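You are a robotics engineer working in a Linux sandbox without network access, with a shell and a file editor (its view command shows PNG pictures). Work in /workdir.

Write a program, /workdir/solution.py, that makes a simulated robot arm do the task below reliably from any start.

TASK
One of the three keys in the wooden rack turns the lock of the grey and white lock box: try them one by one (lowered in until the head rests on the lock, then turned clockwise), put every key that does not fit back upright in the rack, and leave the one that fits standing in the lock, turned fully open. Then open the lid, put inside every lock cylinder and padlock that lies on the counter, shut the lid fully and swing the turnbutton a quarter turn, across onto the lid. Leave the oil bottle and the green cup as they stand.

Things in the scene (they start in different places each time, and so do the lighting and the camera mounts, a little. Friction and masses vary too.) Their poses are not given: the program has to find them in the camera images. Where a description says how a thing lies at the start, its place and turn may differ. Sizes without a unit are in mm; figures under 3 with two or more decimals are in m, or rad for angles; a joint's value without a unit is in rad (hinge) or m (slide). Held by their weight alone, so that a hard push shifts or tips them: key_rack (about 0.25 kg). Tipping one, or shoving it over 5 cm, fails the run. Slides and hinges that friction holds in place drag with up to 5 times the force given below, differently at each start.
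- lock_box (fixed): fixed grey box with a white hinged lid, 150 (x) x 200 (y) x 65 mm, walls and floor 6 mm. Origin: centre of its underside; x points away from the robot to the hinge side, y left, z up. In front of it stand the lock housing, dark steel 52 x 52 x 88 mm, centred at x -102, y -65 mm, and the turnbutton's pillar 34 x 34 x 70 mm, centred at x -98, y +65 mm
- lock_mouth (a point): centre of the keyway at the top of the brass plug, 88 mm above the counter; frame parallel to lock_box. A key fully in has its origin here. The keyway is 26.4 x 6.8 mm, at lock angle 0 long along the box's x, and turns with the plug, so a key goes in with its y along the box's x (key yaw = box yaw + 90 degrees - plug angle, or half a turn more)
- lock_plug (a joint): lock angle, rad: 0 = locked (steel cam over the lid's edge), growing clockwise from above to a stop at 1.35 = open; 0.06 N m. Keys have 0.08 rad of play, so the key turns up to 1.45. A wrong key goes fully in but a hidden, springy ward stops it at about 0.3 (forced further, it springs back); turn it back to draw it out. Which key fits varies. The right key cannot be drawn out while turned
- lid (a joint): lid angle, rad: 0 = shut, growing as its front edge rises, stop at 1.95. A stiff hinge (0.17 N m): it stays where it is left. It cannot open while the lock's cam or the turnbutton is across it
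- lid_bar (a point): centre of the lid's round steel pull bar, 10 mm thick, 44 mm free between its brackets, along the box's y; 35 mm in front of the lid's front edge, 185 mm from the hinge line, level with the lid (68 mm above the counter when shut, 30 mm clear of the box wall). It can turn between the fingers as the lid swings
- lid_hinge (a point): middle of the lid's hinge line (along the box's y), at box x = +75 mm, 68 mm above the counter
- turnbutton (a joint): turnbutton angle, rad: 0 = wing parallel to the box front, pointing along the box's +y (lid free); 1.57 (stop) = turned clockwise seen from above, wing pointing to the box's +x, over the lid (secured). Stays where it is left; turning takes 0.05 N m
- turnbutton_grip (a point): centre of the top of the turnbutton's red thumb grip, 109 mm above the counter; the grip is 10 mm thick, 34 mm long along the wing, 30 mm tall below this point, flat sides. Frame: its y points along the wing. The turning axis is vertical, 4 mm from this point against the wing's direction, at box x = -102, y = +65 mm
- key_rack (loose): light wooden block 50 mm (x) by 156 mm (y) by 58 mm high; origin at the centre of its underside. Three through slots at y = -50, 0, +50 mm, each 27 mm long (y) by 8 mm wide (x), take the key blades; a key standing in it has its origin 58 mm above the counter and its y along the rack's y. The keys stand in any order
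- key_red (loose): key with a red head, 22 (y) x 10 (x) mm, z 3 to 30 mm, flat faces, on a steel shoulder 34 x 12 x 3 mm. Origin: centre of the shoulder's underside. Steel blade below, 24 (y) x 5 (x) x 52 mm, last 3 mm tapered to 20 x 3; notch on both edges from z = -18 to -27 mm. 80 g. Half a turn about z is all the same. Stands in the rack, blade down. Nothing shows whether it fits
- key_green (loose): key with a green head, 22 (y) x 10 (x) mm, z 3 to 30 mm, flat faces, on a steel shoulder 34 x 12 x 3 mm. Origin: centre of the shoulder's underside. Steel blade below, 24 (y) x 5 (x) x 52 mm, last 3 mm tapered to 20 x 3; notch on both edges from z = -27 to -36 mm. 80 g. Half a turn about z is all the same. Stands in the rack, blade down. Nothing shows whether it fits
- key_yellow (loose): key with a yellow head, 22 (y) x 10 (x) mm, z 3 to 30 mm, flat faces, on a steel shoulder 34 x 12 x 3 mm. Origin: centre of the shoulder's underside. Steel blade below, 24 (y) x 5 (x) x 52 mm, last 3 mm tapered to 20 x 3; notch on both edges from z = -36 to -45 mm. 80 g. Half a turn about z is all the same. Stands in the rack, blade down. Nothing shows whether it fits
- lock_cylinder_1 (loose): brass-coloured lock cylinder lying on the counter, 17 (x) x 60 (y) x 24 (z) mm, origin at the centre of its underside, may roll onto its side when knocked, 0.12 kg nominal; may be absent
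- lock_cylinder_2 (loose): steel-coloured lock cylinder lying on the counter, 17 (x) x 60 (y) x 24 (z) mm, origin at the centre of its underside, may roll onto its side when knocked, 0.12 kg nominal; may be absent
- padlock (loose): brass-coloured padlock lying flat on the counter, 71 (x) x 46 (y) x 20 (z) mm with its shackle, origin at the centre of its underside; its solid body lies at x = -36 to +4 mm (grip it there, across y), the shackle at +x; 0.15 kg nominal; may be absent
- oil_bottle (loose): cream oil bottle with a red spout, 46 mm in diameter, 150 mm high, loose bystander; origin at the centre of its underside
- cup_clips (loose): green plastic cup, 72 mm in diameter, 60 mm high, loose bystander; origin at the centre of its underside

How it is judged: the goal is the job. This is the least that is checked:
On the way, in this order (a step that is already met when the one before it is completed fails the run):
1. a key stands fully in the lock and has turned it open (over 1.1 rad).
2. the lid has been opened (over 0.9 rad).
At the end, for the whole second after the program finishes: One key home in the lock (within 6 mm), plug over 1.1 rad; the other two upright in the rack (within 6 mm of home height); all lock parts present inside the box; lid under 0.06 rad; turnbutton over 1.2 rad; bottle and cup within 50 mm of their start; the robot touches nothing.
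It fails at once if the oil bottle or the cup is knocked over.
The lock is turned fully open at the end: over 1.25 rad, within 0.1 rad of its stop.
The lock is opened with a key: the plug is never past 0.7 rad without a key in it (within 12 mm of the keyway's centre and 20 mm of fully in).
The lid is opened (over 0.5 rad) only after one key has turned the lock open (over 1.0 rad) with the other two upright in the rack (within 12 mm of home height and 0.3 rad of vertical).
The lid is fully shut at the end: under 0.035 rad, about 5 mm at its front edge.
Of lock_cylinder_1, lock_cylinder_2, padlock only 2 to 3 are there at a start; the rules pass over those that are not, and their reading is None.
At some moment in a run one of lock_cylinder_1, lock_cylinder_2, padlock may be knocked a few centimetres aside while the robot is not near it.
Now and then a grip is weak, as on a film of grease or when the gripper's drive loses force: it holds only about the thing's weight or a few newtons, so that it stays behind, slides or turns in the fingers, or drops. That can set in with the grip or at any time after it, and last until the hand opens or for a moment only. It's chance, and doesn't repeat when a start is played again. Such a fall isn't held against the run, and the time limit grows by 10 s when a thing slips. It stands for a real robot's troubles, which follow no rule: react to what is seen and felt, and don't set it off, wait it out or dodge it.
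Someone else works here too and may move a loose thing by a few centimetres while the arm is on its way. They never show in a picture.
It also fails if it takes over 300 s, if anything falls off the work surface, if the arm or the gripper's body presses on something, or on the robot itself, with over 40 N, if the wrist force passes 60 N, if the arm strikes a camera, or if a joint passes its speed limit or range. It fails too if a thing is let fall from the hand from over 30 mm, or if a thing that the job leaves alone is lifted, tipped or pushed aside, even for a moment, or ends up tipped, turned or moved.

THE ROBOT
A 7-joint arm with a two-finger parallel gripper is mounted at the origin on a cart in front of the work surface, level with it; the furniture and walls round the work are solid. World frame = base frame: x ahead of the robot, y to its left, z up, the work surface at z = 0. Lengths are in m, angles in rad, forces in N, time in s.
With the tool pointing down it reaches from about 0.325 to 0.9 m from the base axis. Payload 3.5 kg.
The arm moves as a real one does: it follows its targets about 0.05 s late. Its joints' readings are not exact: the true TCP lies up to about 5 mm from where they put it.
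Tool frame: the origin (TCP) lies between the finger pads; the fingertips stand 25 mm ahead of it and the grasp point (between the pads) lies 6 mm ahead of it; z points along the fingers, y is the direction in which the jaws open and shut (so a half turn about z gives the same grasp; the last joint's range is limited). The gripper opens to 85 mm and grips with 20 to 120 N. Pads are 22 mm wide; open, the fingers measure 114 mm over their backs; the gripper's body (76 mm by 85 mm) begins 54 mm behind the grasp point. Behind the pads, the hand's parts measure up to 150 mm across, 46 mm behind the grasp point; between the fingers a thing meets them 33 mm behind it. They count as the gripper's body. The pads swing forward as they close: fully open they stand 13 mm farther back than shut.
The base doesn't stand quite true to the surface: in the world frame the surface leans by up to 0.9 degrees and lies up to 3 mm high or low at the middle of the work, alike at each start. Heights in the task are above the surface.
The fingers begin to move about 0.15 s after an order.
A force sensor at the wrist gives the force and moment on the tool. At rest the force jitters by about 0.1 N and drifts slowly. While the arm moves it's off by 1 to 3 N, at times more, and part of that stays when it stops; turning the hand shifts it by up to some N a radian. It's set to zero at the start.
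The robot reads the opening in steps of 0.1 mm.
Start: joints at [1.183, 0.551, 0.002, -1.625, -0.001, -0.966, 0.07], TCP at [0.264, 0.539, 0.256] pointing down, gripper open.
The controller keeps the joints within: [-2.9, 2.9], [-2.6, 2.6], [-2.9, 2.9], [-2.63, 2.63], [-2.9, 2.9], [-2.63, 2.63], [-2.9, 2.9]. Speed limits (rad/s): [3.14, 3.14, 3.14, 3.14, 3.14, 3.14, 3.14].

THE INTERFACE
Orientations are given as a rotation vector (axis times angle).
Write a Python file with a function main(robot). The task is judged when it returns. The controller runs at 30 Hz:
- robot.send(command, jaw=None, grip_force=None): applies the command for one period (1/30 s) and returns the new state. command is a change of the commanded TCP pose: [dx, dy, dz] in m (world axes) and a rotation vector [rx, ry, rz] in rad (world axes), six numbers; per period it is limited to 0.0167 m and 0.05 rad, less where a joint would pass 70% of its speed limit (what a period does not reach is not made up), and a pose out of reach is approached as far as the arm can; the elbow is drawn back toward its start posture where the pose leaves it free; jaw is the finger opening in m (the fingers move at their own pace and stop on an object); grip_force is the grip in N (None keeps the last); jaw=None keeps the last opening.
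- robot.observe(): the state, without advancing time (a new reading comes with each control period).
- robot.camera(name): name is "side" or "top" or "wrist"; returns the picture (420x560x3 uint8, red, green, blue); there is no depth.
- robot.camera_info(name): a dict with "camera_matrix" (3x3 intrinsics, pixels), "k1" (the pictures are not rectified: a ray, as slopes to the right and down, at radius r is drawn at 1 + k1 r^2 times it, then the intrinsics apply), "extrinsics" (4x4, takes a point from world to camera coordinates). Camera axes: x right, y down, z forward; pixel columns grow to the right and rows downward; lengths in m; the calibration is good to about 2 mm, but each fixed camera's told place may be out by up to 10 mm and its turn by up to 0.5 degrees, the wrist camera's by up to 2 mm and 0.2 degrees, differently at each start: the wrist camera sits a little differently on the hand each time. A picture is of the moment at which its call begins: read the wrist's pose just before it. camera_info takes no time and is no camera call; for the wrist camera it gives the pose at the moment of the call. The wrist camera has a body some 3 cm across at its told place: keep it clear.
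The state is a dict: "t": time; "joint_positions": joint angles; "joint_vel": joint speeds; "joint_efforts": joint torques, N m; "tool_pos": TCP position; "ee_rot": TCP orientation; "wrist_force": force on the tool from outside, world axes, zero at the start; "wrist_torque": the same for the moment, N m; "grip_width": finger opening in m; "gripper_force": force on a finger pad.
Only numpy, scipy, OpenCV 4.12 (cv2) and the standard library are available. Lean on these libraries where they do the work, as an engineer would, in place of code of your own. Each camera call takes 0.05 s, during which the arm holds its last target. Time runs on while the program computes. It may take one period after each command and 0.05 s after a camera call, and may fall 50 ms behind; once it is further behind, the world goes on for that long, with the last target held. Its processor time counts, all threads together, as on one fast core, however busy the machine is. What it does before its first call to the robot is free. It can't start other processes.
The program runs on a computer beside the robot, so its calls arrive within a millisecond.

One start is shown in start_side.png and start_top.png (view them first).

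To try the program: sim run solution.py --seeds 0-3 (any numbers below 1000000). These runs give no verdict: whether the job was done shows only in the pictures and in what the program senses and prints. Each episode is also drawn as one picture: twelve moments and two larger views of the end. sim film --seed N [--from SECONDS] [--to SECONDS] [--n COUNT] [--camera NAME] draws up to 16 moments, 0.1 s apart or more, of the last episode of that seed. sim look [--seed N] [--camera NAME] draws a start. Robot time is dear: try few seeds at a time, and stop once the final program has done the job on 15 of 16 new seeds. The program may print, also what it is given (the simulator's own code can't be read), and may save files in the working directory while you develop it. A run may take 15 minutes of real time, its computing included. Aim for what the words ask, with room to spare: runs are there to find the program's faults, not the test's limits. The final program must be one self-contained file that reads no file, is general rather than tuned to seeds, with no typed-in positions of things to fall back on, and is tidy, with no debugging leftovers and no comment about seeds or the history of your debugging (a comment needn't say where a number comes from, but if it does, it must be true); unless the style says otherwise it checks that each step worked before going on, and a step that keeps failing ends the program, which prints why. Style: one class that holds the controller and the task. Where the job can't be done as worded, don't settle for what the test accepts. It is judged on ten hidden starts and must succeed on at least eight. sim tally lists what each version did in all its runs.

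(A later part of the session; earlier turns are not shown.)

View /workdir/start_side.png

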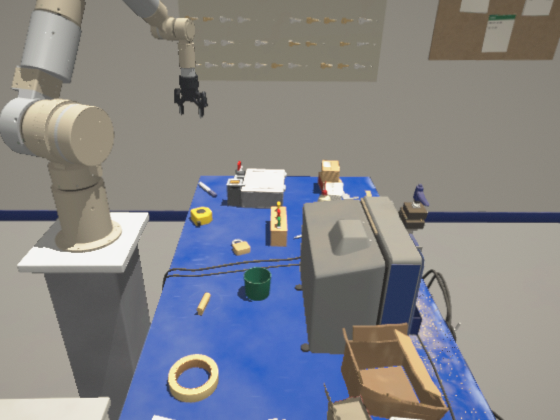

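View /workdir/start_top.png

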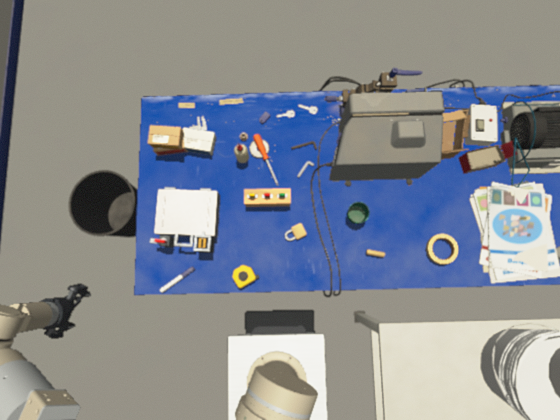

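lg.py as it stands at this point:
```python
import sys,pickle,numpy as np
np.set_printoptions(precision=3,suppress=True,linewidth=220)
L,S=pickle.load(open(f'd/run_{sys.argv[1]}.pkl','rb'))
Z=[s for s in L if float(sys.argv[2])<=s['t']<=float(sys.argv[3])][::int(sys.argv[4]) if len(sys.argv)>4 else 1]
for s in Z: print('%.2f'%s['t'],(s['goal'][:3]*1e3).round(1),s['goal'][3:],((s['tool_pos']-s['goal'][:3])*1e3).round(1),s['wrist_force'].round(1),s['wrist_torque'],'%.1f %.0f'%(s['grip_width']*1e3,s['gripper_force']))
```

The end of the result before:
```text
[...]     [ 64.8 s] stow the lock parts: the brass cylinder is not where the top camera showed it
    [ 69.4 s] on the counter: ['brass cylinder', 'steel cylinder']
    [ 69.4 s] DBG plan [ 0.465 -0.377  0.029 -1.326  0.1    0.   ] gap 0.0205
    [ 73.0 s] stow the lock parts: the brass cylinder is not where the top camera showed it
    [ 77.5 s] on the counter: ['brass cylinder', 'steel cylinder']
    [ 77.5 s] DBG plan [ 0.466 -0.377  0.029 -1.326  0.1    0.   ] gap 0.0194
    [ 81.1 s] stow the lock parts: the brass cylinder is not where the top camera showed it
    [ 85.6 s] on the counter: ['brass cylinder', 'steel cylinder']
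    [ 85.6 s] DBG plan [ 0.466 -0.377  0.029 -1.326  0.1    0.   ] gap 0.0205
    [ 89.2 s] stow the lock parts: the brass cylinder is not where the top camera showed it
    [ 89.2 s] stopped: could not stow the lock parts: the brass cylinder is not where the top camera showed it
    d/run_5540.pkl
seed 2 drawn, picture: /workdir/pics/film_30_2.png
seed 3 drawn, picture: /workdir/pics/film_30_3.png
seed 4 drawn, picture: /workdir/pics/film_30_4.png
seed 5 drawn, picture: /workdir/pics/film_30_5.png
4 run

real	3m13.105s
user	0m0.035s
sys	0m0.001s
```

```bash
cd /workdir; python3 lg.py 5306 45.6 48.2 3; python3 lg.py 5306 116 118 2; python3 - <<'E'
exec(open('head.py').read())
import pickle
np.set_printoptions(precision=4,suppress=True,linewidth=200)
ims=[]
for r,ts in(('5540',(56.5,49.6)),('5475',(55.0,91.7)),('5306',(91.6,182.3))):
  L,S=pickle.load(open(f'd/run_{r}.pkl','rb'))
  for t in ts:
    s=min(S,key=lambda s:abs(s[0]-t)); v=View(*s[3]); ims.append(v.image[...,::-1])
    if t==56.5:
        g=plane(np.array([.466,-.377,.012]),.14,.14,.001); rgb=colours(v,g)
        for k in(is_warm,is_pale): print(list(blobs(k(rgb)>.5,g,.01)))
        print(rgb[140,110:180:4])
cv2.imwrite('m.png',np.vstack([np.hstack(ims[:3]),np.hstack(ims[3:])]))
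E
```

View /workdir/m.png

```text
45.60 [617.4  73.9  90.4] [1.275 0.    0.   ] [-0.2 -0.   0. ] [-0.3  0.1 -0.1] [ 0.009  0.016 -0.001] 35.0 0
45.70 [617.4  73.9  90.4] [1.275 0.    0.   ] [-0.1 -0.   0.1] [-0.3  0.  -0.2] [0.02  0.021 0.004] 33.6 0
45.80 [617.4  73.9  90.4] [1.275 0.    0.   ] [-0.1 -0.   0.1] [-0.1  0.2 -0.3] [0.011 0.015 0.   ] 19.2 0
45.90 [617.4  73.9  90.4] [1.275 0.    0.   ] [0.4 0.  0.5] [ 1.4  0.1 -0.6] [ 0.036 -0.2   -0.003] 8.3 80
46.00 [617.4  73.9  90.4] [1.275 0.    0.   ] [0.1 0.  0.4] [-0.3  0.3  0.3] [0.019 0.021 0.007] 8.3 81
46.15 [617.4  73.9  92.4] [1.275 0.    0.   ] [-0.2  0.  -1.6] [ 0.1  0.2 -1.3] [ 0.005 -0.019 -0.002] 8.3 81
46.25 [617.4  73.9  95.4] [1.275 0.    0.   ] [-0.8 -0.1 -2.1] [-0.6  0.6 -0.8] [0.018 0.009 0.002] 8.3 81
46.35 [617.4  73.9  98.4] [1.275 0.    0.   ] [-0.  -0.1 -1.1] [-0.4  0.6 -0.8] [ 0.01   0.008 -0.004] 8.3 81
46.45 [617.4  73.9 101.4] [1.275 0.    0.   ] [-0.  -0.  -0.9] [-0.5 -0.2 -0.9] [ 0.008  0.015 -0.002] 8.3 81
46.55 [617.4  73.9 104.4] [1.275 0.    0.   ] [-0.1 -0.  -1.1] [-0.3 -0.1 -1.4] [0.006 0.016 0.004] 8.3 81
46.65 [617.4  73.9 107.4] [1.275 0.    0.   ] [-0.1  0.  -1.1] [-0.7 -0.1 -0.8] [0.005 0.016 0.002] 8.3 81
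46.75 [617.4  73.9 110.4] [1.275 0.    0.   ] [-0.1  0.  -1.2] [-0.7  0.3 -0.4] [0.008 0.02  0.001] 8.3 81
46.85 [617.4  73.9 113.4] [1.275 0.    0.   ] [-0.1  0.  -1.2] [-0.2 -0.1 -0.5] [0.007 0.013 0.001] 8.3 81
46.95 [617.4  73.9 116.4] [1.275 0.    0.   ] [-0.1 -0.1 -1.1] [-0.4 -0.2 -1.5] [ 0.011  0.02  -0.003] 8.3 81
47.05 [617.4  73.9 119.4] [1.275 0.    0.   ] [-0.1 -0.1 -1.1] [ 0.2  0.1 -0.7] [ 0.005  0.017 -0.   ] 8.3 81
47.15 [617.4  73.9 122.4] [1.275 0.    0.   ] [-0.1 -0.1 -1.1] [ 0.4 -0.2 -1.6] [ 0.     0.014 -0.005] 8.3 81
47.25 [617.4  73.9 125.4] [1.275 0.    0.   ] [-0.1 -0.1 -1.1] [-0.2 -0.  -0.4] [ 0.006  0.016 -0.   ] 8.3 81
47.35 [617.4  73.9 128.4] [1.275 0.    0.   ] [-0.1 -0.1 -1.1] [-0.1  0.5 -1. ] [-0.006  0.022 -0.001] 8.3 81
47.45 [617.4  73.9 131.4] [1.275 0.    0.   ] [-0.1 -0.1 -1.1] [-0.1  0.7 -0.6] [0.008 0.022 0.007] 8.3 80
47.55 [617.4  73.9 134.4] [1.275 0.    0.   ] [-0.1 -0.2 -1.1] [ 0.   0.3 -1.9] [0.009 0.014 0.006] 9.7 11
47.65 [617.4  73.9 137.4] [1.275 0.    0.   ] [-0.1 -0.2 -1.1] [-0.5 -0.4 -1.1] [0.    0.026 0.001] 7.7 84
47.75 [617.4  73.9 140.4] [1.275 0.    0.   ] [-0.2 -0.2 -1.1] [ 0.  -0.1 -0.7] [0.002 0.021 0.   ] 7.7 83
47.85 [617.4  73.9 143.4] [1.275 0.    0.   ] [-0.2 -0.2 -1.1] [-0.1 -0.1 -0.8] [ 0.01   0.015 -0.001] 7.7 83
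47.95 [617.4  73.9 146.4] [1.275 0.    0.   ] [-0.2 -0.2 -1.1] [ 0.3  0.3 -1.1] [0.004 0.02  0.001] 7.7 83
48.10 [617.4  73.9 152.2] [1.275 0.    0.   ] [-0.5  0.1 -4.2] [-0.9  0.1 -1.7] [ 0.016 -0.012  0.006] 7.7 83
48.20 [617.4  73.9 165.5] [1.275 0.    0.   ] [-2.   0.1 -9.1] [-0.9  0.2 -1.5] [0.007 0.049 0.007] 7.7 83
116.02 [ 409.7 -280.3   22.9] [1.344 0.    0.   ] [-0.4  0.1 -1.8] [-0.1  0.  -0. ] [-0.001  0.031  0.002] 60.1 0
116.08 [ 409.7 -280.3   24.2] [1.344 0.    0.   ] [-0.3  0.3 -2.7] [-0.2  0.4  0.1] [0.021 0.01  0.005] 60.1 0
116.15 [ 409.7 -280.3   25.9] [1.344 0.    0.   ] [-0.6  0.3 -2.8] [ 0.   0.8 -0.6] [ 0.028  0.019 -0.004] 60.1 0
116.22 [ 409.7 -280.3   26.7] [1.344 0.    0.   ] [-0.3  0.  -1.4] [-0.5  0.  -0.2] [ 0.021  0.021 -0.   ] 60.1 0
116.28 [ 409.7 -280.3   26.7] [1.344 0.    0.   ] [ 0.2 -0.3 -0.1] [0.2 0.  0.1] [0.011 0.006 0.003] 60.1 0
116.35 [ 409.7 -280.3   26.7] [1.344 0.    0.   ] [ 0.1 -0.1 -0.3] [ 0.1  0.7 -0.3] [0.015 0.019 0.003] 60.1 0
116.42 [ 409.7 -280.3   26.7] [1.344 0.    0.   ] [-0.  -0.  -0.3] [-0.2  0.7 -0.2] [0.02  0.02  0.009] 54.2 0
116.48 [ 409.7 -280.3   26.7] [1.344 0.    0.   ] [ 0.1 -0.2  0. ] [ 1.2  8.9 52.1] [ 1.633 -0.786  0.058] 44.8 58
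116.55 [ 409.7 -280.3   26.7] [1.344 0.    0.   ] [ 0.5 -0.5  0.2] [ 4.2  5.2 53.3] [ 1.069 -1.114  0.015] 44.2 90
116.62 [ 409.7 -280.3   26.7] [1.344 0.    0.   ] [ 0.6 -0.6  0.3] [ 0.7  0.9 10.5] [ 0.153 -0.112  0.016] 44.2 85
116.68 [ 409.7 -280.3   29.8] [1.344 0.    0.   ] [ 0.6 -0.6 -2.8] [ 1.2 -0.9  1.3] [-0.109 -0.164  0.004] 44.2 84
116.75 [ 409.7 -280.3   38.3] [1.344 0.    0.   ] [-2.   1.4 -9.7] [-0.6  0.2 -4.5] [ 0.071  0.088 -0.001] 45.5 28
116.82 [ 409.7 -280.3   51. ] [1.344 0.    0.   ] [ -2.6   1.7 -13. ] [-1.6  0.3 -2.2] [0.009 0.011 0.004] 45.6 13
116.88 [ 409.7 -280.3   66.7] [1.344 0.    0.   ] [ -2.2   1.3 -13.9] [-0.6 -0.6 -0.8] [0.015 0.016 0.001] 41.0 0
116.95 [ 409.7 -280.3   84.3] [1.344 0.    0.   ] [ -1.6   0.8 -14. ] [-0.4 -0.   0.5] [ 0.006  0.013 -0.001] 30.5 0
117.02 [ 409.7 -280.3  102.4] [1.344 0.    0.   ] [ -1.2   0.6 -13.2] [-0.3  1.3  0.8] [0.02  0.015 0.003] 19.9 0
117.08 [ 409.7 -280.3  119.9] [1.344 0.    0.   ] [ -0.9   0.5 -11.9] [-0.6 -0.1  0.3] [ 0.014  0.016 -0.   ] 9.2 0
117.15 [ 409.7 -280.3  135.7] [1.344 0.    0.   ] [-0.6  0.3 -9.7] [-1.6 -0.5 -0.2] [0.018 0.021 0.001] 0.4 0
117.22 [ 409.7 -280.3  148.4] [1.344 0.    0.   ] [-0.2  0.1 -6.8] [-0.7  0.5  1.2] [0.021 0.018 0.004] 0.0 0
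117.28 [ 409.7 -280.3  156.9] [1.344 0.    0.   ] [ 0.1 -0.1 -3. ] [ 0.2 -0.3  0.6] [0.02  0.018 0.006] 0.0 0
117.35 [ 409.7 -280.3  160. ] [1.344 0.    0.   ] [ 0.4 -0.3  1.4] [-0.3 -0.3  1.5] [0.023 0.031 0.002] 0.0 0
117.42 [ 409.7 -280.3  160. ] [1.344 0.    0.   ] [ 0.6 -0.4  2.9] [0.3 0.4 1.2] [ 0.004 -0.015  0.003] 0.0 0
117.48 [ 409.7 -280.3  160. ] [1.344 0.    0.   ] [-0.7  0.1  0.4] [-0.3  0.7 -0.7] [0.031 0.05  0.001] 0.0 0
117.55 [ 409.7 -280.3  160. ] [1.344 0.    0.   ] [-0.9  0.2 -0.9] [0.3 0.2 0.3] [0.008 0.002 0.004] 5.9 0
117.62 [ 409.7 -280.3  160. ] [1.344 0.    0.   ] [-1.1  0.4 -1.6] [ 0.1  0.5 -0.3] [0.022 0.024 0.004] 11.9 0
117.68 [ 409.7 -280.3  160. ] [1.344 0.    0.   ] [-0.9  0.3 -1.5] [-0.2  0.3  0.1] [0.012 0.009 0.001] 12.0 0
117.75 [ 409.7 -280.3  160. ] [1.344 0.    0.   ] [-0.9  0.3 -1.6] [-0.2  0.1 -0.3] [0.017 0.016 0.005] 12.0 0
117.82 [ 409.7 -280.3  162.6] [1.344 0.    0.   ] [-1.   0.4 -4.1] [-0.1 -0.4 -0.5] [-0.003 -0.008  0.003] 12.0 0
117.88 [ 409.7 -280.3  169. ] [1.344 0.    0.   ] [-2.3  1.3 -8. ] [-1.3  0.1 -1.4] [0.039 0.05  0.004] 12.0 0
117.95 [ 409.7 -280.3  177. ] [1.344 0.    0.   ] [-1.8  1.1 -8.5] [-1.2  0.5 -1. ] [ 0.02   0.023 -0.002] 17.9 0
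[(array([ 0.4714, -0.3728,  0.012 ]), np.float64(-1.3258177307567967), np.float64(0.06139136886596685), np.float64(0.017977491378784197), 0.7631957687542698)]
[(array([ 0.566 , -0.2525,  0.012 ]), np.float64(-1.5707963267948966), np.float64(0.010000000000000009), np.float64(0.009000000000000008), 0.7222222222222222), (array([ 0.557, -0.284,  0.012]), np.float64(-1.2490457207486465), np.float64(0.009221921920776375), np.float64(0.008589465618133552), 0.7051282759494049), (array([ 0.5574, -0.4393,  0.012 ]), np.float64(0.463647557351198), np.float64(0.06674039459228522), np.float64(0.01799411582946779), 0.9156821603449424), (array([ 0.346 , -0.3345,  0.012 ]), np.float64(-0.6435010789344459), np.float64(0.014400000572204603), np.float64(0.009399999618530282), 0.7107320559425939), (array([ 0.328, -0.312,  0.012]), np.float64(-1.5707963267948966), np.float64(0.009000000000000008), np.float64(0.0050000000000000044), 0.6875)]
[[ 85. 135. 239.]
 [ 86. 136. 238.]
 [ 88. 137. 238.]
 [ 94. 138. 239.]
 [ 84. 136. 246.]
 [134. 137. 162.]
 [254. 203. 107.]
 [255. 231. 135.]
 [255. 242. 150.]
 [255. 247. 156.]
 [240. 224. 140.]
 [201. 156.  95.]
 [209. 162.  96.]
 [213. 166.  99.]
 [218. 170. 101.]
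 [218. 168. 100.]
 [152. 129. 115.]
 [ 51.  78. 142.]]
```

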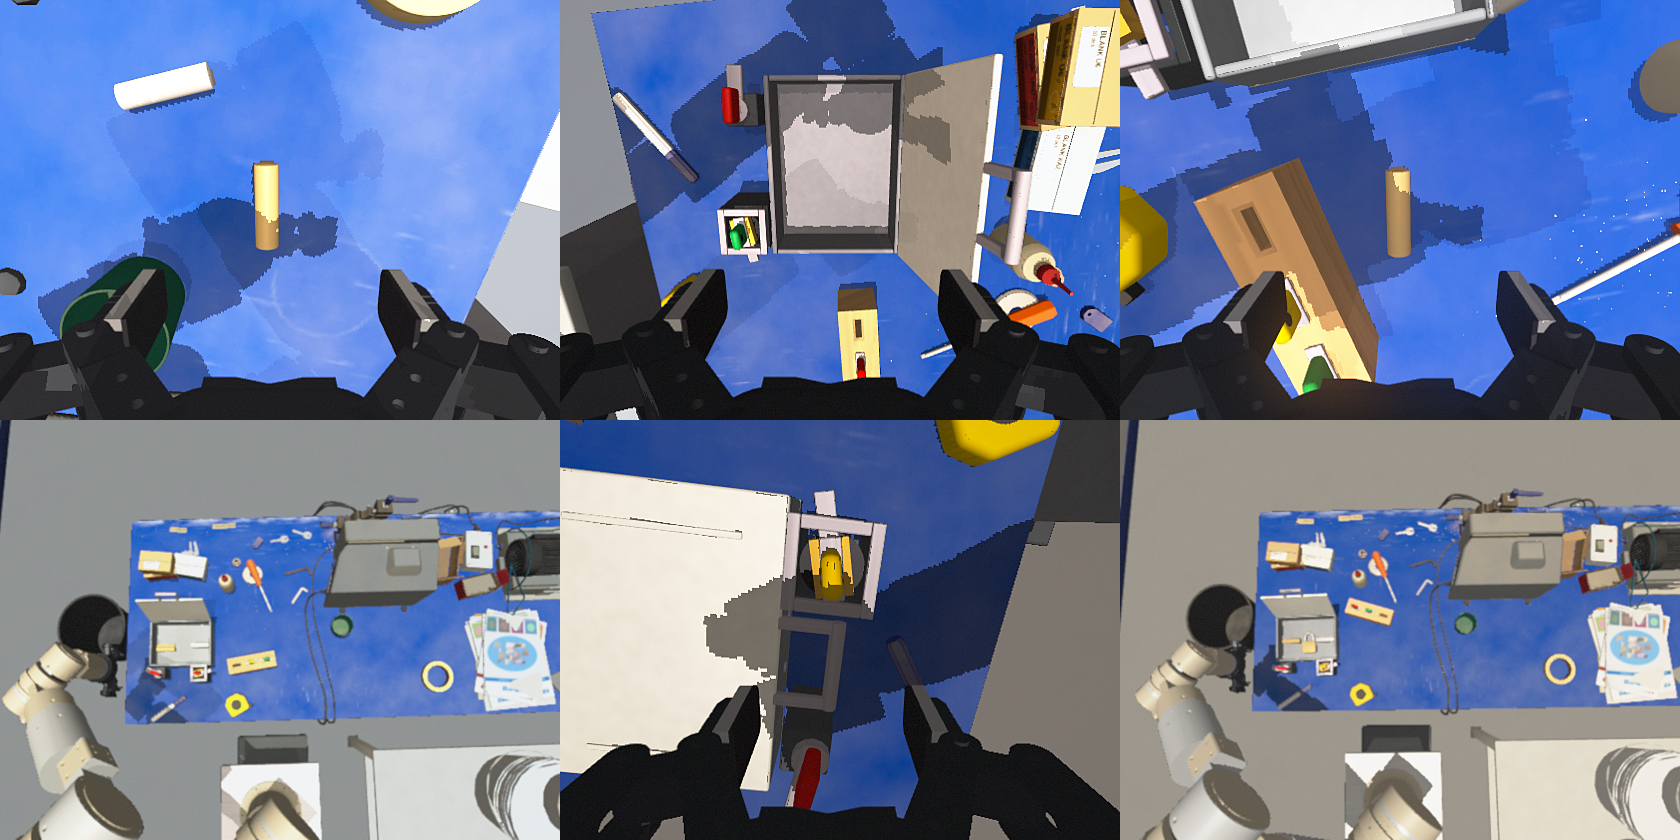

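```bash
cd /workdir; python3 - <<'E'
exec(open('head.py').read())
import pickle,glob
np.set_printoptions(precision=3,suppress=True,linewidth=200)
for f in glob.glob('d/run_*.pkl'):
  L,S=pickle.load(open(f,'rb'))
  for t,cam,who,v,s,box,rack in S:
    v=View(*v)
    if who=='view_rack' and t<14 and t>13.3 or who=='view_rack' and t<13.3:
        for y in SLOTS:
            c=colours(v,place(rack,plane(np.array([0,y,.085]),.002,.006,.002))).reshape(-1,3)
            m=np.median(c,0)
            if m[0]>120 and m[1]>100 and m[2]<100 and t<13.4: print('key',m,c[c[:,2].argmax()])
    if who=='grip_key':
        M=Rotation.from_rotvec(s['ee_rot']).as_matrix()
        print('nominal',project(v,(np.array([[0.011, 0, -0.003], [-0.008, 0, -0.028]])+[0,0,KEY_HOLD])@M.T+s['tool_pos'])[:,1],f)
  box=S[-1][5]; v=View(*S[3][3]); c=colours(v,place(box,plane(np.array([-.102,-.065+.008,.088]),.012,.001,.001))).reshape(-1,3); print('plug',c[c[:,0].argmin()],c[c[:,0].argmax()])
E
```

```text
key [231. 184.   0.] [231. 184.   0.]
nominal [252.023 323.561] d/run_5306.pkl
nominal [252.027 323.563] d/run_5306.pkl
nominal [252.017 323.553] d/run_5306.pkl
plug [87. 64. 23.] [95. 69. 27.]
key [149. 136.  81.] [255. 246. 178.]
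key [179. 138.  91.] [155. 145. 145.]
key [167. 115.  90.] [143. 148. 148.]
nominal [254.218 325.889] d/run_5544.pkl
plug [234. 183.  67.] [249. 202.  72.]
key [208. 155.  96.] [255. 250. 152.]
key [233. 182.   1.] [229. 178.  13.]
nominal [254.185 325.851] d/run_5869.pkl
plug [171. 116.  46.] [208. 139.  49.]
nominal [255.004 326.719] d/run_5500.pkl
nominal [255.003 326.718] d/run_5500.pkl
plug [239. 180.  55.] [254. 194.  61.]
key [200. 146.  95.] [150. 122. 119.]
nominal [251.711 323.227] d/run_5475.pkl
plug [119.  87.  40.] [245. 204.  71.]
key [254. 242.   0.] [255. 251. 170.]
nominal [249.192 320.554] d/run_5540.pkl
plug [192. 138.  36.] [239. 248.  82.]
```

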